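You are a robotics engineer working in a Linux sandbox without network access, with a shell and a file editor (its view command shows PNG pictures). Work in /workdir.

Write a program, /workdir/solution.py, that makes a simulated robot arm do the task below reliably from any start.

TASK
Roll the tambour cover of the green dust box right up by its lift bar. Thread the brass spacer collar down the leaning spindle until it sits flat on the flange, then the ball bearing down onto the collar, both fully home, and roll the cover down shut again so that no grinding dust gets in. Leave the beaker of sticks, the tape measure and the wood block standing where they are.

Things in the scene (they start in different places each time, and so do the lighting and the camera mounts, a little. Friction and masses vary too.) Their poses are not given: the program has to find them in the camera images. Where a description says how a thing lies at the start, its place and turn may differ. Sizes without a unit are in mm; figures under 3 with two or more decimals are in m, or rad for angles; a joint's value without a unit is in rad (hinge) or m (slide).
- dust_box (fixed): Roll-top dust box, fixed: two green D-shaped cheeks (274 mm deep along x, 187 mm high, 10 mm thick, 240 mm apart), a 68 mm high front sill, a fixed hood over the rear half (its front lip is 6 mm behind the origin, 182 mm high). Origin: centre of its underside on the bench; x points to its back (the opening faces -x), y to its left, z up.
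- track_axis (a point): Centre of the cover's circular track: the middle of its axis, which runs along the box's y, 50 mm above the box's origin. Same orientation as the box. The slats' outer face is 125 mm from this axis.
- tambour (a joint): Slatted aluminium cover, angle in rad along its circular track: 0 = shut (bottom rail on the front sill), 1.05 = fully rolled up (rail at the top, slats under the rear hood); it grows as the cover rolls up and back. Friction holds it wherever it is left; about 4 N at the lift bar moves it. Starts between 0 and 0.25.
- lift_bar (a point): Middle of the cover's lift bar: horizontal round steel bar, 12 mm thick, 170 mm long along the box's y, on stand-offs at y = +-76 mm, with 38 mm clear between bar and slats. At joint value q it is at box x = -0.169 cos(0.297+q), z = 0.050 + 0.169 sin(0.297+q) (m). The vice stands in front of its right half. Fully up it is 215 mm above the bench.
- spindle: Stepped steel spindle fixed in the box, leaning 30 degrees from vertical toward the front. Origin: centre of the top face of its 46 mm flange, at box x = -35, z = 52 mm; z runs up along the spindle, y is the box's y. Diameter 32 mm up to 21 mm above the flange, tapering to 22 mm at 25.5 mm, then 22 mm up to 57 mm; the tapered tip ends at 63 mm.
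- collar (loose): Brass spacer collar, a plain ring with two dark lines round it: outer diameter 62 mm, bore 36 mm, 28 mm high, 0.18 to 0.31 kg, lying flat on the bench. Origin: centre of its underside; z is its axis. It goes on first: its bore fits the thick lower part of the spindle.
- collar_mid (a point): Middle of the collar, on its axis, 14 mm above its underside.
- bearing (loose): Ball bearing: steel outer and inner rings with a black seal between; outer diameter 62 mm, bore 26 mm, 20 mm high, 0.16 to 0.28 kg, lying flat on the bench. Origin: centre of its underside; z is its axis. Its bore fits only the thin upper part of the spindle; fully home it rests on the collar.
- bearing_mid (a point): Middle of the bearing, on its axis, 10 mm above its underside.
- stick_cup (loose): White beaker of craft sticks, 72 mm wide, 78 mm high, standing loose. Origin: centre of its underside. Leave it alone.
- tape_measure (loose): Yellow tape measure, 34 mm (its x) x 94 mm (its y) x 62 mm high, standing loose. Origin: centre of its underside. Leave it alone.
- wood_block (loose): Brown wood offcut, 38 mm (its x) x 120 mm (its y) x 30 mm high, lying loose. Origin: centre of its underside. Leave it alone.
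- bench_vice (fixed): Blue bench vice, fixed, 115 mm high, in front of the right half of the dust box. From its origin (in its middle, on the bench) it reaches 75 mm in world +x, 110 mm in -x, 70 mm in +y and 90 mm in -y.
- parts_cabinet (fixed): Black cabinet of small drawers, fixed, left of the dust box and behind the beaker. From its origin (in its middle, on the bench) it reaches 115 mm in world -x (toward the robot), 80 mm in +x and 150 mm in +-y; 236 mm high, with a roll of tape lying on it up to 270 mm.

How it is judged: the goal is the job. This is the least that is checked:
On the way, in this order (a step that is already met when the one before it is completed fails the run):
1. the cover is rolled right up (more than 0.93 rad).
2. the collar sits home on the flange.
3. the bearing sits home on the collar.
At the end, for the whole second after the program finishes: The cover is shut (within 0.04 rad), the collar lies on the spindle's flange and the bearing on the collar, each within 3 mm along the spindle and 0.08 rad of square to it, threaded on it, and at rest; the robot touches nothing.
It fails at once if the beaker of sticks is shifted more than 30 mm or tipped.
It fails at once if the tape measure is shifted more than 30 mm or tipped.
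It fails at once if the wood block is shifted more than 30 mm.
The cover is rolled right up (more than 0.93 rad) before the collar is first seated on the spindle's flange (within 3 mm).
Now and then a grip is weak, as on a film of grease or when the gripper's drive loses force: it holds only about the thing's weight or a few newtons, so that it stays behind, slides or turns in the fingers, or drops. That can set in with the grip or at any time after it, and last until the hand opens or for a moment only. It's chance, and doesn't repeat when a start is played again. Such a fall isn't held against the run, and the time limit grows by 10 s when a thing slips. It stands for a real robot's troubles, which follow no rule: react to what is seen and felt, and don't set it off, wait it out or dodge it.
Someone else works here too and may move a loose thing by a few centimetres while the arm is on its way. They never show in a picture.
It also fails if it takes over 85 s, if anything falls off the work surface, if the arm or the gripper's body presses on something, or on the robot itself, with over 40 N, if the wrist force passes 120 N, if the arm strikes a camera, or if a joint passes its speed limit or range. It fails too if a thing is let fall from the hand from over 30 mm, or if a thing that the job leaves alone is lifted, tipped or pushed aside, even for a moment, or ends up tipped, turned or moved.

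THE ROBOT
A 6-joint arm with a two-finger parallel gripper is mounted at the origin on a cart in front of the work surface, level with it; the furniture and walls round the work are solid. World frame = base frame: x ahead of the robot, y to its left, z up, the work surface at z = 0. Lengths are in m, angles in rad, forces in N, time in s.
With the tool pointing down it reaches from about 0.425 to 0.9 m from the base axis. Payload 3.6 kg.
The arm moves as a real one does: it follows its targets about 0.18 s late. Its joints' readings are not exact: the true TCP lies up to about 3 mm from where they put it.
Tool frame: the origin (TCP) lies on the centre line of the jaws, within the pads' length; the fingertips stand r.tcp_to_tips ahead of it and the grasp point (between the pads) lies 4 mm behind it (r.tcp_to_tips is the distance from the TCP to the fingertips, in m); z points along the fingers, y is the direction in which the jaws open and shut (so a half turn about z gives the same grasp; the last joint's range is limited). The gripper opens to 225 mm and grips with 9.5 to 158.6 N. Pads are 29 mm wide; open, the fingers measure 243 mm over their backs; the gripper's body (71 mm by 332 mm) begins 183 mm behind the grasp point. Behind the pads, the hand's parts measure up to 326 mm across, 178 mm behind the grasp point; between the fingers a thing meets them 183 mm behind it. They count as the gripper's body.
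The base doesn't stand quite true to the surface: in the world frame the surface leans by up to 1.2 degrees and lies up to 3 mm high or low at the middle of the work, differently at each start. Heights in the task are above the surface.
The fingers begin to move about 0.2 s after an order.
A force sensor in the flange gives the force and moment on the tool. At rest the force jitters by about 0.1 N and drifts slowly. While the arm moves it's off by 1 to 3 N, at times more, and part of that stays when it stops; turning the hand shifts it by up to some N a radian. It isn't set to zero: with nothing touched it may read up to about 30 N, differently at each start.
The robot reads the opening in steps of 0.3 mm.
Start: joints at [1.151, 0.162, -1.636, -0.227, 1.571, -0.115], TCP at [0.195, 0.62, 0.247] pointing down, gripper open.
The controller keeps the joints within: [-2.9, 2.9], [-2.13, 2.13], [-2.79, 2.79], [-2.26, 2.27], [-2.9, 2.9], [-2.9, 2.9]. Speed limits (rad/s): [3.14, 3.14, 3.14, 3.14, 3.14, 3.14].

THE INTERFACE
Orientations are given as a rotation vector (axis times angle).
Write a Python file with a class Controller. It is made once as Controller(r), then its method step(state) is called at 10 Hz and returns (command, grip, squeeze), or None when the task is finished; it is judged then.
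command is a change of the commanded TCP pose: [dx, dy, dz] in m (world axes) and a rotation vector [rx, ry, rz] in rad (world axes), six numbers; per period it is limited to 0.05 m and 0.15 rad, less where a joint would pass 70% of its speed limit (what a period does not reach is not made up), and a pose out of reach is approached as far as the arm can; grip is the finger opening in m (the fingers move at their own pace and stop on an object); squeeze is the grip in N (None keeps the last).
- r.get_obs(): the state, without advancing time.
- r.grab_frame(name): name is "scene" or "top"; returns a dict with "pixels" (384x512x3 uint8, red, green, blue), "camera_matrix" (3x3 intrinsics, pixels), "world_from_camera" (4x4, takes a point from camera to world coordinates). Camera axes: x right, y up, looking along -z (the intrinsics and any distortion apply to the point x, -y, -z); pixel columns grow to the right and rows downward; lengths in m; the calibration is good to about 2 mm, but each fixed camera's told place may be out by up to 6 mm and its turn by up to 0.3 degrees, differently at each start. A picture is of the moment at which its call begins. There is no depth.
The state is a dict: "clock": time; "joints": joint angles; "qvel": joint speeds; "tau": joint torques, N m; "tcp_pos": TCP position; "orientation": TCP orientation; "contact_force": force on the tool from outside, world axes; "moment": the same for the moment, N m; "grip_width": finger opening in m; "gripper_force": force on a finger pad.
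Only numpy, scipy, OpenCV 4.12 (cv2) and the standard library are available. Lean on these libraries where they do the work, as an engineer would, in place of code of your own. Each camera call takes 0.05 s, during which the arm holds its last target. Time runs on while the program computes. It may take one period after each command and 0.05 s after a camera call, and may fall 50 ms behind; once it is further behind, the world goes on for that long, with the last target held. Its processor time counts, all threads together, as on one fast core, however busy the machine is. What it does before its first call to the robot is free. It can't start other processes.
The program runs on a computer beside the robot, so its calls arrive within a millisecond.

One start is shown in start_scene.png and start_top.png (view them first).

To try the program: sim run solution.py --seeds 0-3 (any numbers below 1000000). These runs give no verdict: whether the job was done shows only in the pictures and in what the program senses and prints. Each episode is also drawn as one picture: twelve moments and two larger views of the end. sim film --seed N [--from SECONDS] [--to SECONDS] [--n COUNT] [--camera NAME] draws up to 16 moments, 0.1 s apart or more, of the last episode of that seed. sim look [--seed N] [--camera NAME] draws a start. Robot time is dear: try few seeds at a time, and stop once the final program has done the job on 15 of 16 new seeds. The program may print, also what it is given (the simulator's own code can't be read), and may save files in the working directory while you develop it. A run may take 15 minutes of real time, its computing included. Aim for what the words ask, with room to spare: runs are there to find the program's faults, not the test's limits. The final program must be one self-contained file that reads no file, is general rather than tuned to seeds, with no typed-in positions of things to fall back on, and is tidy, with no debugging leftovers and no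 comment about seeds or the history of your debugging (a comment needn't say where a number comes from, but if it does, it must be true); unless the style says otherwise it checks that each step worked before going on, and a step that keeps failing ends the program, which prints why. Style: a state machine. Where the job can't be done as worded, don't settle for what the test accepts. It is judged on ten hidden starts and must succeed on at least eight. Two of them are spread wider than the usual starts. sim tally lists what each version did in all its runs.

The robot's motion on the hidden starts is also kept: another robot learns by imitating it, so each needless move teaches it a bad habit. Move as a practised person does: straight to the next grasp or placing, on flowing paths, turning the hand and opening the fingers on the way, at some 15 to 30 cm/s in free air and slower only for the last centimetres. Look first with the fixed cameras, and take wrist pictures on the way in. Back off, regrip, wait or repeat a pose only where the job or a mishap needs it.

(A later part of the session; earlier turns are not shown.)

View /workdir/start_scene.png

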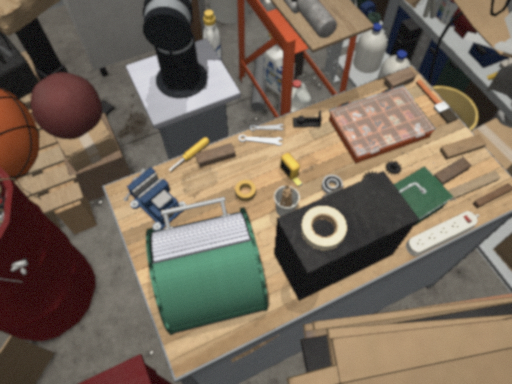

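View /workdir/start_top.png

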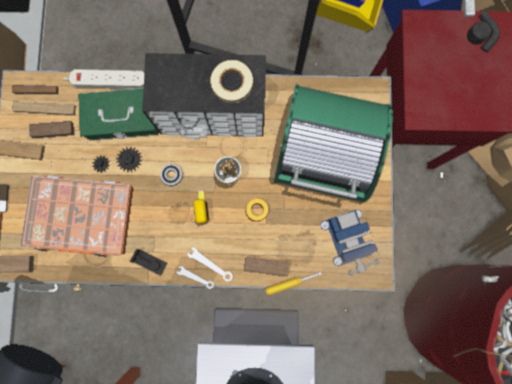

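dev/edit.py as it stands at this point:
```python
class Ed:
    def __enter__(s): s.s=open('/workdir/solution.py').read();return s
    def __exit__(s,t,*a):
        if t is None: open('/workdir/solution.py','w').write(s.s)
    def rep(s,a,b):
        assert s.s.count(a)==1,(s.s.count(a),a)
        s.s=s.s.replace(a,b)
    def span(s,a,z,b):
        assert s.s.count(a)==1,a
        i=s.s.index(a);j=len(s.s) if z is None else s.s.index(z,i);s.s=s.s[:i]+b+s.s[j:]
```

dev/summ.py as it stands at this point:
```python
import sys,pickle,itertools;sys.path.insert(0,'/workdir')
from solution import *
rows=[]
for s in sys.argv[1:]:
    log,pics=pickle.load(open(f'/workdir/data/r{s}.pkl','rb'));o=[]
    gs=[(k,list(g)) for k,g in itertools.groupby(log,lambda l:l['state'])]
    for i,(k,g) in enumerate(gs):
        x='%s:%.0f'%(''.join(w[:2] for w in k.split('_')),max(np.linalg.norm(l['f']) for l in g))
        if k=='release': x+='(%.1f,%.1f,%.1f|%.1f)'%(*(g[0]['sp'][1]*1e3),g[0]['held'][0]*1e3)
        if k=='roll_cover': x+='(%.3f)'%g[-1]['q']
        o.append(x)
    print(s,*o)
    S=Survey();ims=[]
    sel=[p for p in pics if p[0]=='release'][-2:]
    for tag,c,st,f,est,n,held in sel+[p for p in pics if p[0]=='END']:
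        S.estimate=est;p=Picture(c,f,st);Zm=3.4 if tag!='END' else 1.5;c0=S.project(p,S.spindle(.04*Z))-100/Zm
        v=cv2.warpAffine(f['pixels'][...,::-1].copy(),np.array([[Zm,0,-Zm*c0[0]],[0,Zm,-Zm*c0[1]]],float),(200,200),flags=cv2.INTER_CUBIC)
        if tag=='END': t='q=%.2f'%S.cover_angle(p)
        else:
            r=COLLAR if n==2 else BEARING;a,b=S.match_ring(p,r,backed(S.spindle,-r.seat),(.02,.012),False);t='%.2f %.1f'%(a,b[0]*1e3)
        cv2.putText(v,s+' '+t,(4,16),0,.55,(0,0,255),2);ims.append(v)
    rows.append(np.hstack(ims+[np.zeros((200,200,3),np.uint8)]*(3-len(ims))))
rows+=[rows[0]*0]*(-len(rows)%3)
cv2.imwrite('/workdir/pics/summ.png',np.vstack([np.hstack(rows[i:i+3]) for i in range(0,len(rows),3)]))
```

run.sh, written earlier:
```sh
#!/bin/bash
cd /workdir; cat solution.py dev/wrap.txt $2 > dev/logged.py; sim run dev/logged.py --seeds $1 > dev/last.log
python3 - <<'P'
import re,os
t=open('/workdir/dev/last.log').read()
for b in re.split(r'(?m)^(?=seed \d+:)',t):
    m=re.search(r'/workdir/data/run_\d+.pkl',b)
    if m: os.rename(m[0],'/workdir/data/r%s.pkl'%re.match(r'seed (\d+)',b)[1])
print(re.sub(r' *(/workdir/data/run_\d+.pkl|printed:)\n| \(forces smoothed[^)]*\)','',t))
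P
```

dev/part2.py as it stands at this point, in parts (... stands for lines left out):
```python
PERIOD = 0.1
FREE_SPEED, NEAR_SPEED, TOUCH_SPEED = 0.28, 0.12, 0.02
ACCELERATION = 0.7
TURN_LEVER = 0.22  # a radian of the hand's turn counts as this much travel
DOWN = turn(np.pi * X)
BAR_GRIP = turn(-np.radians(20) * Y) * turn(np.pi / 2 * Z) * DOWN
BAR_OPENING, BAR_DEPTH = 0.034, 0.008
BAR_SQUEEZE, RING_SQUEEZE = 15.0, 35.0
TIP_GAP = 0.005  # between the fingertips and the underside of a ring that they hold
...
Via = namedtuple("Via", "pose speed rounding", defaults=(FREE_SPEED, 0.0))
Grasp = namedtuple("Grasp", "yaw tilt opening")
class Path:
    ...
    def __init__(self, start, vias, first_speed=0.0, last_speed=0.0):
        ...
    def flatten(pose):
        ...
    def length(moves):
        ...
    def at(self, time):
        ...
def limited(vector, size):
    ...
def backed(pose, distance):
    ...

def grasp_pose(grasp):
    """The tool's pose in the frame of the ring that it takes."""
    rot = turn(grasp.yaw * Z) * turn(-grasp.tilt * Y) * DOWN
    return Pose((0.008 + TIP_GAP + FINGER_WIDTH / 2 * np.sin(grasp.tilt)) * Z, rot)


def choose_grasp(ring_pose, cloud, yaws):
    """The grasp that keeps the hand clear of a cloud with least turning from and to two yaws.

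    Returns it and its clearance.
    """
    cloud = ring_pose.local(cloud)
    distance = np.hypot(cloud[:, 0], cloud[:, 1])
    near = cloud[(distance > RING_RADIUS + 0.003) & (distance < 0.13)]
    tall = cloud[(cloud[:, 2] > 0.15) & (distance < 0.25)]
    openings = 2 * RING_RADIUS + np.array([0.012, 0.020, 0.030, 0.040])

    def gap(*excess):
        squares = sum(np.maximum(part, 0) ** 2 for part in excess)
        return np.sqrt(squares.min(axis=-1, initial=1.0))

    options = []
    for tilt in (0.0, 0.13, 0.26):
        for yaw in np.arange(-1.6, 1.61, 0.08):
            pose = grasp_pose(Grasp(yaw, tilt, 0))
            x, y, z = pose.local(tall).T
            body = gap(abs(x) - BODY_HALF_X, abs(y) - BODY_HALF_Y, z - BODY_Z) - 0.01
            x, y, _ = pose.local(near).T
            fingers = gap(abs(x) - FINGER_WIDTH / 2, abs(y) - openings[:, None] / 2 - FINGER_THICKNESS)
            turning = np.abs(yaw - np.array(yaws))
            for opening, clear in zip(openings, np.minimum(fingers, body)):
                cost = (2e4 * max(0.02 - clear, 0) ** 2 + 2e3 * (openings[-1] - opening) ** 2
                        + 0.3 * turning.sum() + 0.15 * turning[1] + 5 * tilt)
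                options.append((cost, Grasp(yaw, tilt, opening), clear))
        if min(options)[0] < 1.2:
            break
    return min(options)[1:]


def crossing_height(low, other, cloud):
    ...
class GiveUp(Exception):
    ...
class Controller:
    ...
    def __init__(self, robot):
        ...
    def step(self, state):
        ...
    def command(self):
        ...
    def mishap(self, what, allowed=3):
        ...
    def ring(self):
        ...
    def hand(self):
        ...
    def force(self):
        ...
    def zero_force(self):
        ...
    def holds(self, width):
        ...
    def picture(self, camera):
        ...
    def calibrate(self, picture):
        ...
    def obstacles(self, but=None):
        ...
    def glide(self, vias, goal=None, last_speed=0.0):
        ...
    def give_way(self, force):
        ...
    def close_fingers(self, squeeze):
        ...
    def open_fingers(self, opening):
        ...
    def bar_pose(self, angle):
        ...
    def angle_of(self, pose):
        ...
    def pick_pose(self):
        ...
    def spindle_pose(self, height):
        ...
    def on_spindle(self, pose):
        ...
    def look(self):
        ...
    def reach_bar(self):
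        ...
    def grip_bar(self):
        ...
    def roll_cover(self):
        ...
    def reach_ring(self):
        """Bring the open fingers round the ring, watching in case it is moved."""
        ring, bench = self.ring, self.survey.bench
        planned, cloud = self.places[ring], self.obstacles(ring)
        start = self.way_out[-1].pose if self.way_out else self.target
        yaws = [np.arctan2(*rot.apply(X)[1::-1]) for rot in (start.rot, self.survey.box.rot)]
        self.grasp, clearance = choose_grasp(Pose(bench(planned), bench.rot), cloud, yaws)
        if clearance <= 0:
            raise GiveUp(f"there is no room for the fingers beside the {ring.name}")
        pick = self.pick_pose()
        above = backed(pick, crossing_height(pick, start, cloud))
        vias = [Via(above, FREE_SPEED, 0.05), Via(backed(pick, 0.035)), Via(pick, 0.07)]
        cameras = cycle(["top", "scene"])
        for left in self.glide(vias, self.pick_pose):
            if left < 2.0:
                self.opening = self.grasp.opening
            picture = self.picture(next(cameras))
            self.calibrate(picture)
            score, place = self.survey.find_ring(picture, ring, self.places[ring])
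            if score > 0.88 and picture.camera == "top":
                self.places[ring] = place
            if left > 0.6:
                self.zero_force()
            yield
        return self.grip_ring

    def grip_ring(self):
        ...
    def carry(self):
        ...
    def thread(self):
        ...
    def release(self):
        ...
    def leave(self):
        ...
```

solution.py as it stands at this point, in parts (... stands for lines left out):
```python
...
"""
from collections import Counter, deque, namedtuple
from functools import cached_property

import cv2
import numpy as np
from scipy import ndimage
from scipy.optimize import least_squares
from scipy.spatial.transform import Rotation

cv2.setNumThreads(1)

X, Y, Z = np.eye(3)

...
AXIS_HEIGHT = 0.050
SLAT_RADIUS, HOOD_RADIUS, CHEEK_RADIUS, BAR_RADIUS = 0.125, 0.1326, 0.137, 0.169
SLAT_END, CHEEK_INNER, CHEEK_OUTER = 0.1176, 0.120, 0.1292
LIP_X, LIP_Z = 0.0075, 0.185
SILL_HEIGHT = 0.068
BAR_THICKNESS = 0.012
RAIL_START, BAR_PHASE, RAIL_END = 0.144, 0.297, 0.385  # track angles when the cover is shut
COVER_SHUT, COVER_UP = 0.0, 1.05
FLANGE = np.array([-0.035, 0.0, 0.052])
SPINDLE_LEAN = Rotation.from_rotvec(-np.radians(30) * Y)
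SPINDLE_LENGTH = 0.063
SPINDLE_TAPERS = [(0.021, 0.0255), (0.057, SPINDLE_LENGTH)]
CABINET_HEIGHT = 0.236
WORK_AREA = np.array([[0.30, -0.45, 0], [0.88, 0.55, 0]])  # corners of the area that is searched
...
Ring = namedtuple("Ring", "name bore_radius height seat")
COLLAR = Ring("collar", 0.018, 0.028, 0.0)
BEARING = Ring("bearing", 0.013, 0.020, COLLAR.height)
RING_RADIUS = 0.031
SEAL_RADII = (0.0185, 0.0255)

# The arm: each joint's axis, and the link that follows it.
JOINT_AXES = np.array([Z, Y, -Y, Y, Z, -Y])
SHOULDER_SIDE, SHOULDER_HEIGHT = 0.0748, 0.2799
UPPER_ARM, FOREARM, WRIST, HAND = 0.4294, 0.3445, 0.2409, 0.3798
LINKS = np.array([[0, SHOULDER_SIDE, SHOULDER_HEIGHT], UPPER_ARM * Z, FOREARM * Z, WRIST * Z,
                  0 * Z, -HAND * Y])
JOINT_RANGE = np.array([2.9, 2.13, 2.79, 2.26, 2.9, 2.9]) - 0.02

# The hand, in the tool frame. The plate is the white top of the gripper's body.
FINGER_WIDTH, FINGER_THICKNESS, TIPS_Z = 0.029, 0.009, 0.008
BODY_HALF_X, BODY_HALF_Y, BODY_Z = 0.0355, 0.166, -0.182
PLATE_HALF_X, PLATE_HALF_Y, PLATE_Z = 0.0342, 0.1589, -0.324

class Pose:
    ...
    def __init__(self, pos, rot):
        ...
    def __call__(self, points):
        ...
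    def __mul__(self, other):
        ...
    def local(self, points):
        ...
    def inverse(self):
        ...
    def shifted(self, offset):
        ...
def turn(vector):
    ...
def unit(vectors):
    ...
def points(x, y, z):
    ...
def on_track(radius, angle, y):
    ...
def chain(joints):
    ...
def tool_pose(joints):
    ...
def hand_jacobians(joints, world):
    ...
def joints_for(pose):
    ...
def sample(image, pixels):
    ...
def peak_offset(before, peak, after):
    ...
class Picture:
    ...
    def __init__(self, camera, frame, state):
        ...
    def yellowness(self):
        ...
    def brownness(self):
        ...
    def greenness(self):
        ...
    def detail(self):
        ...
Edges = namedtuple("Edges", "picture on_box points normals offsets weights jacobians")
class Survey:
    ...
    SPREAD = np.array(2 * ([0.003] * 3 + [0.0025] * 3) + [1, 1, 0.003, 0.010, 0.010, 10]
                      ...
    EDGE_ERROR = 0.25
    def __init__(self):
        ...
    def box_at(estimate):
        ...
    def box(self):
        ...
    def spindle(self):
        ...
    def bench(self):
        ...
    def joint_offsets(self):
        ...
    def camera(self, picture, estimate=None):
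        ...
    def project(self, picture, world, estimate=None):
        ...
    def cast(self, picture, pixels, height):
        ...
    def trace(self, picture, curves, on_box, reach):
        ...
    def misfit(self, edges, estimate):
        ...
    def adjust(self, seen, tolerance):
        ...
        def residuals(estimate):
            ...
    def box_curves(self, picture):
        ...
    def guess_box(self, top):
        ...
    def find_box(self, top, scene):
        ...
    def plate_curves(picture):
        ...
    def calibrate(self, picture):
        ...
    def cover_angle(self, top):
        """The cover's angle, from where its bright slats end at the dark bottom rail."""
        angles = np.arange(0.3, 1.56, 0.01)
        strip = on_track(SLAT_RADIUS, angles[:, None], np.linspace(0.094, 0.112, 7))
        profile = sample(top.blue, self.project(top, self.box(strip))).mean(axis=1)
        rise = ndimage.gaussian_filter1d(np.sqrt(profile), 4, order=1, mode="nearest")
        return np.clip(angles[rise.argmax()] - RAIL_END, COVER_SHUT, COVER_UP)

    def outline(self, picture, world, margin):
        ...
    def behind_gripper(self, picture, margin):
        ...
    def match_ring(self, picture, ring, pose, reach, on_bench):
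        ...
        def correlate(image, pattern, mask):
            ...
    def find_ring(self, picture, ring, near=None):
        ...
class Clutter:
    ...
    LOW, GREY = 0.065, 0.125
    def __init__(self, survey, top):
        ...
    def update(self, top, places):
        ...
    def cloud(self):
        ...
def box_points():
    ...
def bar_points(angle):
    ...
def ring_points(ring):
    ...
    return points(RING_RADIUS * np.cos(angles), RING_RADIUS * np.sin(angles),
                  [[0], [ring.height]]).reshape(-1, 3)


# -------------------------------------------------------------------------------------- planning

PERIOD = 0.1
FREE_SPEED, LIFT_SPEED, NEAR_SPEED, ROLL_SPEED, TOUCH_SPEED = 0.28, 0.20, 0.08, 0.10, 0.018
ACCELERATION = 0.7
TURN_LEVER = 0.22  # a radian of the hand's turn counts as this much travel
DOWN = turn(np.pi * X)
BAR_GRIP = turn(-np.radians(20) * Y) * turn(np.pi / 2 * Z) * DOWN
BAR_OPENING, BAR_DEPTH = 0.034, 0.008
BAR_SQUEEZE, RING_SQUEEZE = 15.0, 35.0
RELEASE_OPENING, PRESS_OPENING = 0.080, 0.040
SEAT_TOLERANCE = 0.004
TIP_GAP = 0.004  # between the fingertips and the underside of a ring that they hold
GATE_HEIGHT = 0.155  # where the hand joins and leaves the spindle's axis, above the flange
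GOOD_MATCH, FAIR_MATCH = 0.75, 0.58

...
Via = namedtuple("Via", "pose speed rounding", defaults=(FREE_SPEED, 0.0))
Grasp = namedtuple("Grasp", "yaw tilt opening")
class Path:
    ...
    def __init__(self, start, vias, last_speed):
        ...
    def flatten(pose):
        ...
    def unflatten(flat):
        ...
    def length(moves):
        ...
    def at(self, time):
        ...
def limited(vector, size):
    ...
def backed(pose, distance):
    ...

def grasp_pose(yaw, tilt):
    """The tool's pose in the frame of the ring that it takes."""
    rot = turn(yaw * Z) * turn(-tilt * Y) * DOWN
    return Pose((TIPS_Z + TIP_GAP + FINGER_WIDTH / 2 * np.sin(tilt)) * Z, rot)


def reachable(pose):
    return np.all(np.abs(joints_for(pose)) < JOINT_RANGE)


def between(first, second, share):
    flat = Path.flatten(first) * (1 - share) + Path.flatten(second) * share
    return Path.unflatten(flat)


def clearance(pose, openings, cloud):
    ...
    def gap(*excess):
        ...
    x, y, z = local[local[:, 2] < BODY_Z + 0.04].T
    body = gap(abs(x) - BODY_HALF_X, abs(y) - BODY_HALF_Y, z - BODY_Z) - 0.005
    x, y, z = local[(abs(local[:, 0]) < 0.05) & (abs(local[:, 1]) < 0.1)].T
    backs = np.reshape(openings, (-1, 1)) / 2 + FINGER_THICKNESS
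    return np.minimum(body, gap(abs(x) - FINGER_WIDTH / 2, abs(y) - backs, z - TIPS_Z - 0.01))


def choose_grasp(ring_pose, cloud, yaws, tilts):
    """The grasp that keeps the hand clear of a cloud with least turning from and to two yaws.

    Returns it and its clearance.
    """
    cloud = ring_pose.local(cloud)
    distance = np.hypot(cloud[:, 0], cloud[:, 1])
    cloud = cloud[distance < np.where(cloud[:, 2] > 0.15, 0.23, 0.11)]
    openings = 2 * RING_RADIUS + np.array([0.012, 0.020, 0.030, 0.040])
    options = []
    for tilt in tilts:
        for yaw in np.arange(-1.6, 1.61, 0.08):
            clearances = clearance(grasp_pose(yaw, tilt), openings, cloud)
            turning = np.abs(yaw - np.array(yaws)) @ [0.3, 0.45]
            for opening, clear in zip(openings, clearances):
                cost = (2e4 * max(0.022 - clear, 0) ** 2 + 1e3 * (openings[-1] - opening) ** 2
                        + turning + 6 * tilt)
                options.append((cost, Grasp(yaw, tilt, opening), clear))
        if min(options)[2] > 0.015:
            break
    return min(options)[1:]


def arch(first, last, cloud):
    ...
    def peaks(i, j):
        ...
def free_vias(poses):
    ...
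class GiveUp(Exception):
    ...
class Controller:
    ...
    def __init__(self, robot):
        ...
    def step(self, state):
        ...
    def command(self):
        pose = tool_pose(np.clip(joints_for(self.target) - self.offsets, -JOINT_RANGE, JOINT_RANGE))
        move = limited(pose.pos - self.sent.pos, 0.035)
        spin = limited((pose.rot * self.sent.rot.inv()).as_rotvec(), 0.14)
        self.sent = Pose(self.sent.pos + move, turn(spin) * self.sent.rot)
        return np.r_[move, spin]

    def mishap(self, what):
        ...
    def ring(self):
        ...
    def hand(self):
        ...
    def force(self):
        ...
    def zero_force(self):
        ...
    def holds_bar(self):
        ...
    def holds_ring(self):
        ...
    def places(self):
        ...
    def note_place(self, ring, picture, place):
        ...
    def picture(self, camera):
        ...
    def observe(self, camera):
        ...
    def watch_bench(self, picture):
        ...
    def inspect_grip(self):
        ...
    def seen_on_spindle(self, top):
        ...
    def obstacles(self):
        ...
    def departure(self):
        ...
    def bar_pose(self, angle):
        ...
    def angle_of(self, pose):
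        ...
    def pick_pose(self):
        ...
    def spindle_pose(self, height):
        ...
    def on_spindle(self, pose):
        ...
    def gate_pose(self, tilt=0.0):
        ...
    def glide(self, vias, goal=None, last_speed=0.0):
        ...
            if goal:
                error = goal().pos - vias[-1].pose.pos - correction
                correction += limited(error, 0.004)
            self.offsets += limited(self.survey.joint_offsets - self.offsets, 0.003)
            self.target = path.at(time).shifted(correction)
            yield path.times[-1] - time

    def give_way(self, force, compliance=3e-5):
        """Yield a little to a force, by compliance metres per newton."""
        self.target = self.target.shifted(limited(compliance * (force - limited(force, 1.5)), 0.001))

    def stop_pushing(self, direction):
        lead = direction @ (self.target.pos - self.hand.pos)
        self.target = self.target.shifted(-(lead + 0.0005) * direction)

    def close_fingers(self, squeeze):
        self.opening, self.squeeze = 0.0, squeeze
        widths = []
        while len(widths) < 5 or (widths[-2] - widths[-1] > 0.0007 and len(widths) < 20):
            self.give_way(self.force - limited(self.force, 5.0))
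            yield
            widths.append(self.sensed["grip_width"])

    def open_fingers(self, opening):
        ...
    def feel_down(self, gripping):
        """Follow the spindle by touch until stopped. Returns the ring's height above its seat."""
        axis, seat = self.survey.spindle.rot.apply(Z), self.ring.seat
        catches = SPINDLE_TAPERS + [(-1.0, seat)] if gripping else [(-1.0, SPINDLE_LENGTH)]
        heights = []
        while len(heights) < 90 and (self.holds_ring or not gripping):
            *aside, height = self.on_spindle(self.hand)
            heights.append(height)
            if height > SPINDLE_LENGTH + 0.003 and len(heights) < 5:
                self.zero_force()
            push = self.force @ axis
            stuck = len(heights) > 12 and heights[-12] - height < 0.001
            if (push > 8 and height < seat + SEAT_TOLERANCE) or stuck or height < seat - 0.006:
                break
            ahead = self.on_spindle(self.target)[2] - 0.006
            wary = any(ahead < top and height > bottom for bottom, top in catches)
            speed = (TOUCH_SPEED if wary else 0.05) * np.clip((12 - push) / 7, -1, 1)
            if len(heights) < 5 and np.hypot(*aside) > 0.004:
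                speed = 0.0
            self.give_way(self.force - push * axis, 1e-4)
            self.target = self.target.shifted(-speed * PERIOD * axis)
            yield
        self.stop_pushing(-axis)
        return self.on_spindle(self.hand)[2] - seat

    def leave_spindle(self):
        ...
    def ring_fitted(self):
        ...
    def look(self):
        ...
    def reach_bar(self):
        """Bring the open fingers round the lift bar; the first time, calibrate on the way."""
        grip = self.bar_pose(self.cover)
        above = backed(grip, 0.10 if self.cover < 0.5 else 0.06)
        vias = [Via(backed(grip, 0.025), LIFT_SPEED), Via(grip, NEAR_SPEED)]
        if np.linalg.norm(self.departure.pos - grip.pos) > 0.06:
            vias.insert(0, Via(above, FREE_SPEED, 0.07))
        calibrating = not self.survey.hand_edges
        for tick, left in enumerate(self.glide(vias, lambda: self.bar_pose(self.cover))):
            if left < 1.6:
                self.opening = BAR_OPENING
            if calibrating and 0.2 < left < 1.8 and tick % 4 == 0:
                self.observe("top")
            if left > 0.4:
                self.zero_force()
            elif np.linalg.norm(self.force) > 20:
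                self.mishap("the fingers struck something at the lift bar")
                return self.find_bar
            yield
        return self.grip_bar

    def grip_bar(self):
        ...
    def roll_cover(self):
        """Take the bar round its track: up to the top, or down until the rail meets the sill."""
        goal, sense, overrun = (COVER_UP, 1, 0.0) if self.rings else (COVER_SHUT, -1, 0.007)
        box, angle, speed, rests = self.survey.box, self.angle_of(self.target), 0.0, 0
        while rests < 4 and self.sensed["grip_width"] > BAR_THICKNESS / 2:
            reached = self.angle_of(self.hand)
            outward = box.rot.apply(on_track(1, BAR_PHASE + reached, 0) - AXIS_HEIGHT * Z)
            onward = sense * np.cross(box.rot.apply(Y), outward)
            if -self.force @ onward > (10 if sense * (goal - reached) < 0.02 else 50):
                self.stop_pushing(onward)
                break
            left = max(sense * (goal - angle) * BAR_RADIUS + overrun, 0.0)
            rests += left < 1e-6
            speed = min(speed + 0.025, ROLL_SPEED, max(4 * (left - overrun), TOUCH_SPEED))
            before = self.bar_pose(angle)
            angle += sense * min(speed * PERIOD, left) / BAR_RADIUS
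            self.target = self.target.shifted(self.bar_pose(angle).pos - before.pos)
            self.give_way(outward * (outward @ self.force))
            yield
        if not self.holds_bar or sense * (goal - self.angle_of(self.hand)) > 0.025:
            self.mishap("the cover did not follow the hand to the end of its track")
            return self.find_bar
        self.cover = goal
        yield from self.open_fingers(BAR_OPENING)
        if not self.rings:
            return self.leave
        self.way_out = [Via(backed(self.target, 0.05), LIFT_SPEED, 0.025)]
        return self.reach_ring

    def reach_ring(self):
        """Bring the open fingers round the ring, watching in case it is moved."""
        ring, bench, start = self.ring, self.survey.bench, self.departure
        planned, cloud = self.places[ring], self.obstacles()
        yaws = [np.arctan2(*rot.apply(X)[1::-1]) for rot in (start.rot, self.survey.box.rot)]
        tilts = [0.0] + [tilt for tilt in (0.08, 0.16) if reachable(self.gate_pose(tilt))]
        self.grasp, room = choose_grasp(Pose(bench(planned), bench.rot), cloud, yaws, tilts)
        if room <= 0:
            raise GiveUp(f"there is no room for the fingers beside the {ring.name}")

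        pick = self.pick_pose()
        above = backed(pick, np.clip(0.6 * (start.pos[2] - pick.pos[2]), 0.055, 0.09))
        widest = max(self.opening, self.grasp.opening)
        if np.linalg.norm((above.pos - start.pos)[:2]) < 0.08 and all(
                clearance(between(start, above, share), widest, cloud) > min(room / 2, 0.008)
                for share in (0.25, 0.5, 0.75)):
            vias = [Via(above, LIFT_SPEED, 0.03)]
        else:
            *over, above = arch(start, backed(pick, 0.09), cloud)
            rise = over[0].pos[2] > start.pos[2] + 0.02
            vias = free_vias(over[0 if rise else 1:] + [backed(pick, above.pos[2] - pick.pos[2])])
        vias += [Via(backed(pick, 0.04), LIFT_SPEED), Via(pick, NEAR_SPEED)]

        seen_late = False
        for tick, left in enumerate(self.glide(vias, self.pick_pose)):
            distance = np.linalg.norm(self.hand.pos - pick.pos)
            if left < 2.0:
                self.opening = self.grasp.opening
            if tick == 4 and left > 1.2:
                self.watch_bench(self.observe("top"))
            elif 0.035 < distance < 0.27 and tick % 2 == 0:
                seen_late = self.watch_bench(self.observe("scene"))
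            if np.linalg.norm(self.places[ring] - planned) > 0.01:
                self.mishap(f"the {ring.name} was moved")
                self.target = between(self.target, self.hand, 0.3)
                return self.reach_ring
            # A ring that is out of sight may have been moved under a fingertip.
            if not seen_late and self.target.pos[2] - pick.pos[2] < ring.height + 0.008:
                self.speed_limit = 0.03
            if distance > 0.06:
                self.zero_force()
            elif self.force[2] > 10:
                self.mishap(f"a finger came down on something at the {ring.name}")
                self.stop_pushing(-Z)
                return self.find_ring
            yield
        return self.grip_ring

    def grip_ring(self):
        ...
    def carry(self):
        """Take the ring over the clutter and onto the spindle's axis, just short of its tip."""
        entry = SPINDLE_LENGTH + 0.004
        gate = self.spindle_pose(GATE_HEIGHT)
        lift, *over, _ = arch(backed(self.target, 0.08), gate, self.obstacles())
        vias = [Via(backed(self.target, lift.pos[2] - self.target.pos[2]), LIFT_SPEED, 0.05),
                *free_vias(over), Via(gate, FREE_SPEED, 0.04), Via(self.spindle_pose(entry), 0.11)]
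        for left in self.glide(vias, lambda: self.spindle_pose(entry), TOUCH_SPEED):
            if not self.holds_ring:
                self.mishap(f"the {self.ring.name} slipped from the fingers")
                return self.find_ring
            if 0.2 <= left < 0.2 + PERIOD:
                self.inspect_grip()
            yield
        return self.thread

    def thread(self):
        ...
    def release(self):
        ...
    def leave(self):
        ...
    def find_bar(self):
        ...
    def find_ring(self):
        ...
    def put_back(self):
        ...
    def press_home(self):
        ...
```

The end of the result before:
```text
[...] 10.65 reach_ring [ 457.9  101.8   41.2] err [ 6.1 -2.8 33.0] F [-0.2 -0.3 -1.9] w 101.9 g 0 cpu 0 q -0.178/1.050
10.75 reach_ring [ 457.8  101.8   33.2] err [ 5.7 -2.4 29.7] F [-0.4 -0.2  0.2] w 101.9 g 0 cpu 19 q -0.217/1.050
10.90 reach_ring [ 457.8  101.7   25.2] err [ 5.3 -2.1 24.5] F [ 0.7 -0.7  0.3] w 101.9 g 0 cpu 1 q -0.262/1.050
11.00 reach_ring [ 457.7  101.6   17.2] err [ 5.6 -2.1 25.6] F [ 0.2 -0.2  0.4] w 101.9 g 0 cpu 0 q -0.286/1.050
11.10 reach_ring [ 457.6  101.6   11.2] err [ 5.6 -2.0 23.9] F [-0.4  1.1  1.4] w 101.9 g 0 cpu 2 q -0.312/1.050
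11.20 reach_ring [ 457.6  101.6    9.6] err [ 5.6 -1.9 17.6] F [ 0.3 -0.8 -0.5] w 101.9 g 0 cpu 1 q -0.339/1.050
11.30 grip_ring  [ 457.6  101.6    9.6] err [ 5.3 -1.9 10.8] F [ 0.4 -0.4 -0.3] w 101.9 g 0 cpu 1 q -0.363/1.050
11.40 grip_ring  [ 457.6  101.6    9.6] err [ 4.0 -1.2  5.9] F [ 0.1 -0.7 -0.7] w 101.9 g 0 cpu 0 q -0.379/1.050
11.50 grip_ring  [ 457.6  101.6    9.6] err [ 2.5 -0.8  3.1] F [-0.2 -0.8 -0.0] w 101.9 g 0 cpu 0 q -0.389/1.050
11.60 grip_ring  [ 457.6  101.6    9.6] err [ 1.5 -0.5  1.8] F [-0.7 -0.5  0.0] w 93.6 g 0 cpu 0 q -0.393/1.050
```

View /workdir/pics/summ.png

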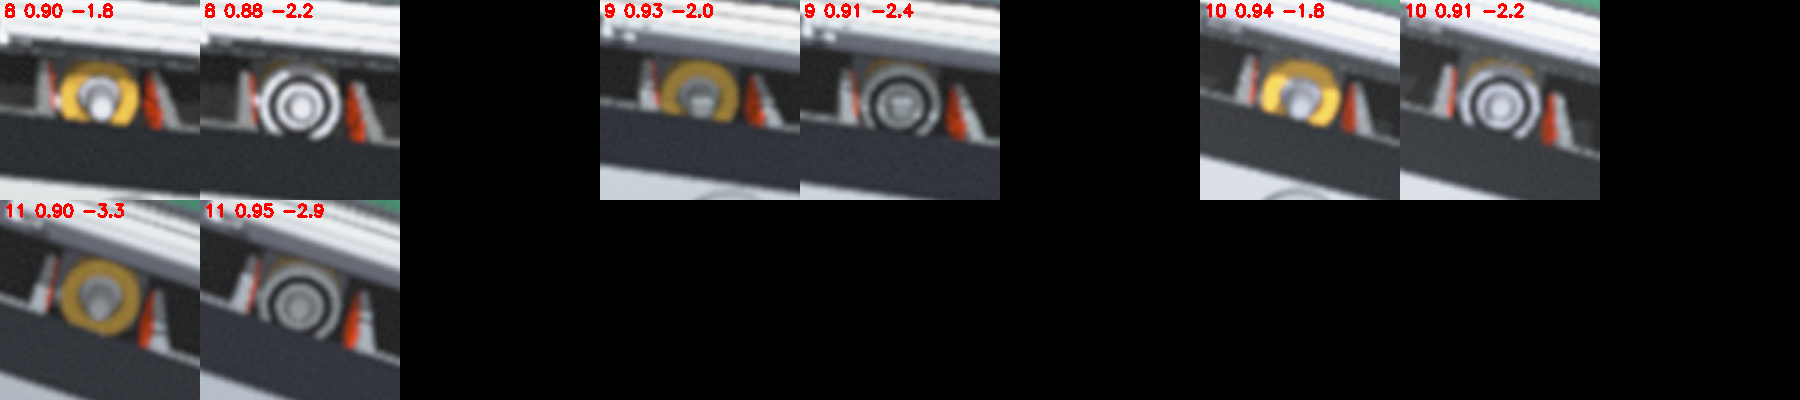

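```bash
cd /workdir; cat > dev/t7.py <<'E'
import sys,pickle,time;sys.path.insert(0,'/workdir')
from solution import *
np.set_printoptions(precision=2,suppress=True,linewidth=200)
class Rb:
    def __init__(s,d): s.d=d
    def get_obs(s): return s.d['st']
    def grab_frame(s,c): return s.d[c][0]
def ctl(s):
    d=pickle.load(open(f'/workdir/data/s{s}.pkl','rb'));C=Controller(Rb(d));C.step(d['st']);return C
if __name__=='__main__':
  for s in range(24):
    C=ctl(s);S=C.survey;C.cover=1.05;o=[]
    top=C.clutter.top;cl=C.clutter.cloud();cab=cl[(cl[:,2]>.22)&(abs(cl[:,1]-.1)<.03)][:,0].min()
    xs=np.arange(.68,.8,.001);pr=sample(top.blue,S.project(top,S.bench(points(xs[:,None],np.linspace(.2,.3,20),.236)))).mean(1)
    for r,y0 in ((COLLAR,1.33),(BEARING,-.24)):
        C.rings=[r];t=time.time();g,c=choose_grasp(Pose(S.bench(C.places[r]),S.bench.rot),C.obstacles(),[y0,-.24],*([[0,.08,.16]] if choose_grasp.__code__.co_argcount>3 else []));o+=[np.array(g),'%.0f mm %.0f ms'%(c*1e3,(time.time()-t)*1e3)]
    print(s,C.bar_y,'cab %.3f %.3f'%(cab,xs[np.gradient(pr).argmin()]),*o,'seat',joints_for(S.spindle*grasp_pose(0,0))[2:4],'gate',joints_for(C.gate_pose())[2:4],'bar',joints_for(C.bar_pose(0))[2:4])
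E
python3 dev/t7.py; python3 - <<'E'
import pickle,numpy as np
for s in (8,9,10,11):
    log,_=pickle.load(open(f'/workdir/data/r{s}.pkl','rb'));q=np.array([l['st']['joints'] for l in log]);print(s,q.min(0).round(2),q.max(0).round(2),{tuple(np.round(l['grasp'],2).tolist()) for l in log if l['grasp']})
E
```

```text
0 0.0 cab 0.727 0.732 [0.24 0.   0.09] 22 mm 12 ms [-0.24  0.    0.1 ] 146 mm 11 ms seat [-2.41 -2.02] gate [-2.53 -1.56] bar [-2.58 -1.58]
1 0.0 cab 0.729 0.731 [-0.24  0.    0.1 ] 23 mm 11 ms [-0.24  0.    0.1 ] 23 mm 11 ms seat [-2.43 -2.  ] gate [-2.54 -1.5 ] bar [-2.58 -1.54]
2 0.0 cab 0.727 0.733 [0.8 0.  0.1] 22 mm 11 ms [-0.56  0.    0.1 ] 24 mm 11 ms seat [-2.44 -2.08] gate [-2.57 -1.61] bar [-2.62 -1.65]
3 0.02 cab 0.721 0.729 [-0.4   0.    0.07] 19 mm 12 ms [-0.72  0.    0.1 ] 23 mm 12 ms seat [-2.47 -2.11] gate [-2.6  -1.61] bar [-2.65 -1.69]
4 0.0 cab 0.723 0.728 [-0.24  0.    0.1 ] 23 mm 11 ms [-0.24  0.    0.1 ] 23 mm 11 ms seat [-2.4 -2. ] gate [-2.51 -1.56] bar [-2.56 -1.58]
5 0.0 cab 0.731 0.732 [1.36 0.   0.1 ] 23 mm 11 ms [-0.08  0.    0.1 ] 17 mm 12 ms seat [-2.41 -2.03] gate [-2.54 -1.58] bar [-2.58 -1.61]
6 0.0 cab 0.733 0.733 [-0.24  0.    0.1 ] 39 mm 11 ms [-0.24  0.    0.1 ] 135 mm 11 ms seat [-2.41 -2.  ] gate [-2.52 -1.54] bar [-2.57 -1.57]
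7 0.0 cab 0.723 0.728 [0.64 0.   0.1 ] 22 mm 11 ms [-1.2  0.   0.1] 22 mm 11 ms seat [-2.44 -2.08] gate [-2.57 -1.61] bar [-2.61 -1.65]
8 0.0 cab 0.730 0.736 [-0.24  0.    0.1 ] 46 mm 11 ms [-0.24  0.    0.1 ] 21 mm 12 ms seat [-2.45 -2.05] gate [-2.56 -1.55] bar [-2.61 -1.6 ]
9 0.0 cab 0.733 0.734 [0.56 0.   0.1 ] 21 mm 11 ms [-0.72  0.    0.1 ] 23 mm 11 ms seat [-2.38 -1.97] gate [-2.5  -1.52] bar [-2.55 -1.55]
10 0.0 cab 0.731 0.733 [-0.24  0.    0.1 ] 37 mm 11 ms [-0.24  0.    0.1 ] 995 mm 11 ms seat [-2.37 -1.97] gate [-2.49 -1.54] bar [-2.53 -1.55]
11 0.0 cab 0.718 0.723 [-0.08  0.08  0.1 ] 19 mm 18 ms [-0.24  0.    0.1 ] 40 mm 11 ms seat [-2.48 -2.14] gate [-2.61 -1.64] bar [-2.66 -1.69]
12 0.0 cab 0.728 0.732 [-0.24  0.    0.1 ] 27 mm 11 ms [0.48 0.   0.1 ] 12 mm 22 ms seat [-2.47 -2.13] gate [-2.6  -1.65] bar [-2.64 -1.7 ]
13 0.0 cab 0.729 0.733 [0.56 0.   0.1 ] 18 mm 11 ms [-0.24  0.    0.1 ] 32 mm 11 ms seat [-2.4  -2.01] gate [-2.52 -1.56] bar [-2.57 -1.58]
14 0.0 cab 0.721 0.728 [-0.32  0.    0.08] 19 mm 12 ms [-0.96  0.    0.09] 22 mm 11 ms seat [-2.41 -2.02] gate [-2.54 -1.55] bar [-2.58 -1.59]
15 0.0 cab 0.727 0.730 [-0.24  0.    0.1 ] 25 mm 12 ms [0.  0.  0.1] 23 mm 12 ms seat [-2.42 -2.07] gate [-2.56 -1.62] bar [-2.6  -1.65]
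16 0.0 cab 0.728 0.730 [-0.24  0.    0.1 ] 79 mm 11 ms [-0.24  0.    0.08] 22 mm 11 ms seat [-2.43 -2.04] gate [-2.55 -1.58] bar [-2.59 -1.61]
17 0.0 cab 0.724 0.729 [0.  0.  0.1] 22 mm 11 ms [-0.24  0.    0.1 ] 21 mm 11 ms seat [-2.4  -2.01] gate [-2.52 -1.57] bar [-2.57 -1.59]
18 0.0 cab 0.725 0.734 [0.   0.   0.09] 20 mm 12 ms [-0.64  0.    0.09] 21 mm 12 ms seat [-2.45 -2.12] gate [-2.59 -1.67] bar [-2.64 -1.71]
19 -0.02 cab 0.722 0.728 [-0.24  0.    0.1 ] 34 mm 11 ms [-0.24  0.    0.1 ] 21 mm 11 ms seat [-2.46 -2.1 ] gate [-2.59 -1.62] bar [-2.64 -1.67]
20 0.0 cab 0.721 0.728 [-0.24  0.    0.1 ] 30 mm 11 ms [-0.24  0.    0.1 ] 23 mm 11 ms seat [-2.46 -2.09] gate [-2.58 -1.59] bar [-2.63 -1.64]
21 0.0 cab 0.735 0.735 [0.  0.  0.1] 21 mm 12 ms [-0.24  0.    0.09] 23 mm 12 ms seat [-2.39 -1.99] gate [-2.51 -1.55] bar [-2.55 -1.56]
22 0.02 cab 0.727 0.728 [-0.08  0.    0.09] 20 mm 12 ms [0.  0.  0.1] 22 mm 12 ms seat [-2.44 -2.02] gate [-2.55 -1.53] bar [-2.6  -1.58]
23 0.0 cab 0.725 0.731 [0.24 0.   0.08] 19 mm 12 ms [-0.4   0.    0.09] 22 mm 11 ms seat [-2.43 -2.08] gate [-2.56 -1.63] bar [-2.61 -1.66]
8 [-0.44 -0.52 -2.63 -2.06  1.46 -1.87] [ 1.15  0.67 -1.64 -0.23  1.72  0.27] {(-0.08, 0.0, 0.1), (-0.24, 0.0, 0.1)}
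9 [-0.49 -0.5  -2.55 -1.98  1.46 -1.92] [ 1.15  0.67 -1.64 -0.23  1.73  0.43] {(-0.16, 0.0, 0.1), (0.16, 0.0, 0.1), (0.56, 0.0, 0.1)}
10 [-0.41 -0.46 -2.62 -1.98  1.45 -1.69] [ 1.15  0.68 -1.64 -0.23  1.65  0.53] {(-0.32, 0.0, 0.1), (-0.24, 0.0, 0.1)}
11 [-0.38 -0.5  -2.66 -2.25  1.43 -1.64] [ 1.15  0.79 -1.64 -0.23  1.63  0.15] {(-0.08, 0.08, 0.1), (-0.32, 0.0, 0.1)}
```

```bash
cd /workdir; cat > dev/e2.py <<'E'
from edit import Ed
with Ed() as e:
    e.rep("import least_squares","import brentq, least_squares")
    e.rep("2.9, 2.9]) - 0.02","2.9, 2.9]) - 0.03")
    e.span("def reachable(pose)","def between",'''def reachable_joints(pose):
    """Joint angles for a pose, with the hand leaning less if the arm can't fold far enough."""
    def joints(angle):
        return joints_for(Pose(pose.pos, turn(angle * unit(np.cross(Z, pose.pos))) * pose.rot))

    def excess(angle):
        return np.max(np.abs(joints(angle)) - JOINT_RANGE)

    angle = brentq(excess, 0, 0.6, xtol=1e-4) if excess(0) > 0 > excess(0.6) else 0
    return np.clip(joints(angle), -JOINT_RANGE, JOINT_RANGE)


''')
    e.rep("tool_pose(np.clip(joints_for(self.target) - self.offsets, -JOINT_RANGE, JOINT_RANGE))","tool_pose(reachable_joints(self.target) - self.offsets)")
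    e.rep("def choose_grasp(ring_pose, cloud, yaws, tilts)","def choose_grasp(ring_pose, cloud, yaws)")
    e.rep("    Returns it and its clearance.","    Returns it and its clearance. The hand leans only if it has no room upright.")
    e.rep("for tilt in tilts:","for tilt in (0.0, 0.08, 0.16):")
    e.rep("if min(options)[2] > 0.015","if min(options)[2] > 0.008")
    e.rep("turning + 6 * tilt","turning + 10 * tilt")
    e.rep("        tilts = [0.0] + [tilt for tilt in (0.08, 0.16) if reachable(self.gate_pose(tilt))]\n","")
    e.rep("cloud, yaws, tilts)","cloud, yaws)")
    e.rep("FREE_SPEED, LIFT_SPEED, NEAR_SPEED, ROLL_SPEED, TOUCH_SPEED = 0.28, 0.20, 0.08, 0.10, 0.018","FREE_SPEED, LIFT_SPEED, NEAR_SPEED, ROLL_SPEED = 0.28, 0.20, 0.08, 0.10\nTHREAD_SPEED, TAPER_SPEED, TOUCH_SPEED = 0.05, 0.022, 0.008")
    e.rep("self.spindle_pose(entry), TOUCH_SPEED","self.spindle_pose(entry), TAPER_SPEED")
    e.rep("BAR_SQUEEZE, RING_SQUEEZE = 15.0","BAR_SQUEEZE, RING_SQUEEZE = 11.0")
    e.rep("SPINDLE_TAPERS + [(-1.0, seat)] if gripping else [(-1.0, SPINDLE_LENGTH)]","SPINDLE_TAPERS if gripping else [(0.0, SPINDLE_LENGTH)]")
    e.rep("""            ahead = self.on_spindle(self.target)[2] - 0.006
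            wary = any(ahead < top and height > bottom for bottom, top in catches)
            speed = (TOUCH_SPEED if wary else 0.05) * np.clip((12 - push) / 7, -1, 1)
""","""            ahead = self.on_spindle(self.target)[2]
            wary = any(ahead < top + 0.005 and height > bottom for bottom, top in catches)
            speed = np.clip(3 * (ahead - seat - 0.001), TOUCH_SPEED,
                            TAPER_SPEED if wary else THREAD_SPEED)
            speed *= np.clip((12 - push) / 7, -0.5, 1)
""")
    e.rep("(push > 8 and","(push > 6 and")
    e.rep("(lead + 0.0005)","(lead + 0.001)")
    e.rep('''up to the top, or down until the rail meets the sill."""''','''up or down, until the cover meets its stop."""''')
    e.rep("goal, sense, overrun = (COVER_UP, 1, 0.0) if self.rings else (COVER_SHUT, -1, 0.007)","goal, sense, overrun = (COVER_UP, 1, 0.0) if self.rings else (COVER_SHUT, -1, 0.008)\n        creep = TOUCH_SPEED if self.rings else 2 * TOUCH_SPEED")
    e.rep("max(4 * (left - overrun), TOUCH_SPEED)","max(4 * (left - overrun - 0.002), creep)")
    e.rep("self.give_way(outward * (outward @ self.force))","self.give_way(outward * (outward @ self.force), 1.5e-5)")
    e.rep("force, compliance=3e-5","force, compliance")
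    e.rep("self.give_way(self.force - limited(self.force, 5.0))","self.give_way(self.force - limited(self.force, 5.0), 3e-5)")
    e.rep("""        grip = self.bar_pose(self.cover)
""","""        # Aim a little short of the upper stop, or the closing fingers may jam the bar against it.
        angle = min(self.cover, COVER_UP - 0.025)
        grip = self.bar_pose(angle)
""")
    e.rep("lambda: self.bar_pose(self.cover)","lambda: self.bar_pose(angle)")
    e.rep('''from where its bright slats end at the dark bottom rail."""''','''from its grey bottom rail between the dark inside and bright slats."""''')
    e.rep('''        return np.clip(angles[rise.argmax()]''','''        rise += np.interp(angles - 0.19, angles, rise * (angles > 0.45))
        return np.clip(angles[rise.argmax()]''')
E
cd dev; python3 e2.py; cd ..
sed -i "s/^        if o is None: _pk.dump/        if o is None: s._pics.append(('END','top',st,s.robot.grab_frame('top'),s.survey.estimate.copy(),0,None))\n&/" dev/wrap.txt
time dev/run.sh 0-7; python3 dev/summ.py 0 1 2 3 4 5 6 7
```

View /workdir/pics/summ.png

```text
seed 0: ran (43.93 s, 0.08 s of it while the program computed)
  peaks: {'wrist_N': 33.24, 'joint_speed': 0.4}
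    5.0 s: the fingers missed the lift bar
    7.3 s: the fingers missed the lift bar
    9.7 s: the fingers missed the lift bar
    Done: the collar and the bearing are home and the cover is shut.
    pics 29 wall 28 of 82
seed 1: ran (13.47 s, 0.17 s of it while the program computed)
  peaks: {'wrist_N': 3.3, 'joint_speed': 0.26}
    5.1 s: the fingers missed the lift bar
    7.4 s: the fingers missed the lift bar
    9.8 s: the fingers missed the lift bar
    Stopped: the fingers missed the lift bar, 4 times.
    pics 10 wall 9 of 21
seed 2: ran (50.45 s, 0.1 s of it while the program computed)
  peaks: {'wrist_N': 31.15, 'joint_speed': 0.42}; upsets: ['collar was moved 19 mm at 17.2 s']
    5.0 s: the fingers missed the lift bar
    7.5 s: the fingers missed the lift bar
    9.9 s: the fingers missed the lift bar
    17.4 s: the collar was moved
    27.2 s: the collar was not felt to reach its seat
    Done: the collar and the bearing are home and the cover is shut.
    pics 35 wall 82 of 152
seed 3: ran (35.63 s, 0.07 s of it while the program computed)
  peaks: {'wrist_N': 30.91, 'joint_speed': 0.53}; upsets: ['collar was moved 25 mm at 2.4 s']
    8.3 s: the collar was moved
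    Done: the collar and the bearing are home and the cover is shut.
    pics 29 wall 29 of 75
seed 4: ran (12.8 s)
  peaks: {'wrist_N': 32.22, 'joint_speed': 0.23}
    4.9 s: the fingers missed the lift bar
    7.2 s: the fingers missed the lift bar
    9.5 s: the fingers missed the lift bar
    Stopped: the fingers missed the lift bar, 4 times.
    pics 10 wall 10 of 20
seed 5: ran (36.77 s, 0.07 s of it while the program computed)
  peaks: {'wrist_N': 33.96, 'joint_speed': 0.52}
    Done: the collar and the bearing are home and the cover is shut.
    pics 28 wall 34 of 84
seed 6: ran (35.23 s, 0.07 s of it while the program computed)
  peaks: {'wrist_N': 31.82, 'joint_speed': 0.47}
    Done: the collar and the bearing are home and the cover is shut.
    pics 27 wall 29 of 70
seed 7: ran (13.35 s, 0.15 s of it while the program computed)
  peaks: {'wrist_N': 3.02, 'joint_speed': 0.28}
    5.0 s: the fingers missed the lift bar
    7.3 s: the fingers missed the lift bar
    9.7 s: the fingers missed the lift bar
    Stopped: the fingers missed the lift bar, 4 times.
    pics 10 wall 14 of 25
seed 0 drawn, picture: /workdir/pics/film_38_0.png
seed 1 drawn, picture: /workdir/pics/film_38_1.png
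seed 2 drawn, picture: /workdir/pics/film_38_2.png
seed 3 drawn, picture: /workdir/pics/film_38_3.png
seed 4 drawn, picture: /workdir/pics/film_38_4.png
seed 5 drawn, picture: /workdir/pics/film_38_5.png
seed 6 drawn, picture: /workdir/pics/film_38_6.png
seed 7 drawn, picture: /workdir/pics/film_38_7.png
8 run

0 reba:3 grba:2 fiba:3 reba:4 grba:1 fiba:3 reba:2 grba:1 fiba:3 reba:4 grba:35 roco:34(1.036) reri:9 grri:2 ca:10 th:1 re:12(0.4,0.3,-1.1|0.1) reri:4 grri:3 ca:9 th:1 re:29(1.1,0.7,27.9|-0.5) reba:9 grba:4 roco:27(-0.025) le:3
1 reba:3 grba:2 fiba:3 reba:2 grba:1 fiba:3 reba:3 grba:1 fiba:3 reba:3 grba:1
2 reba:3 grba:5 fiba:4 reba:3 grba:2 fiba:3 reba:3 grba:5 fiba:3 reba:3 grba:4 roco:32(1.042) reri:8 grri:2 ca:7 th:5 prho:8 reri:13 grri:2 ca:7 th:2 re:15(0.8,0.2,26.8|-0.4) reba:5 grba:4 roco:23(-0.019) le:4
3 reba:3 grba:27 roco:29(1.033) reri:10 grri:2 ca:8 th:1 re:20(1.2,0.1,-0.6|0.1) reri:6 grri:2 ca:7 th:5 re:22(1.4,0.1,28.8|0.7) reba:7 grba:5 roco:22(-0.020) le:3
4 reba:4 grba:3 fiba:3 reba:3 grba:1 fiba:3 reba:2 grba:32 fiba:32 reba:2 grba:2
5 reba:5 grba:27 roco:34(1.039) reri:10 grri:2 ca:7 th:2 re:19(0.9,0.3,-0.8|0.0) reri:6 grri:2 ca:9 th:1 re:11(0.4,0.3,28.1|-1.4) reba:3 grba:4 roco:28(-0.028) le:4
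6 reba:5 grba:32 roco:28(1.031) reri:9 grri:2 ca:8 th:2 re:18(0.9,0.2,-0.8|-0.2) reri:6 grri:3 ca:9 th:1 re:11(0.5,0.3,27.4|-0.7) reba:4 grba:3 roco:26(-0.029) le:3
7 reba:4 grba:3 fiba:4 reba:2 grba:2 fiba:2 reba:3 grba:1 fiba:3 reba:2 grba:2

real	3m13.323s
user	0m0.062s
sys	0m0.010s
```

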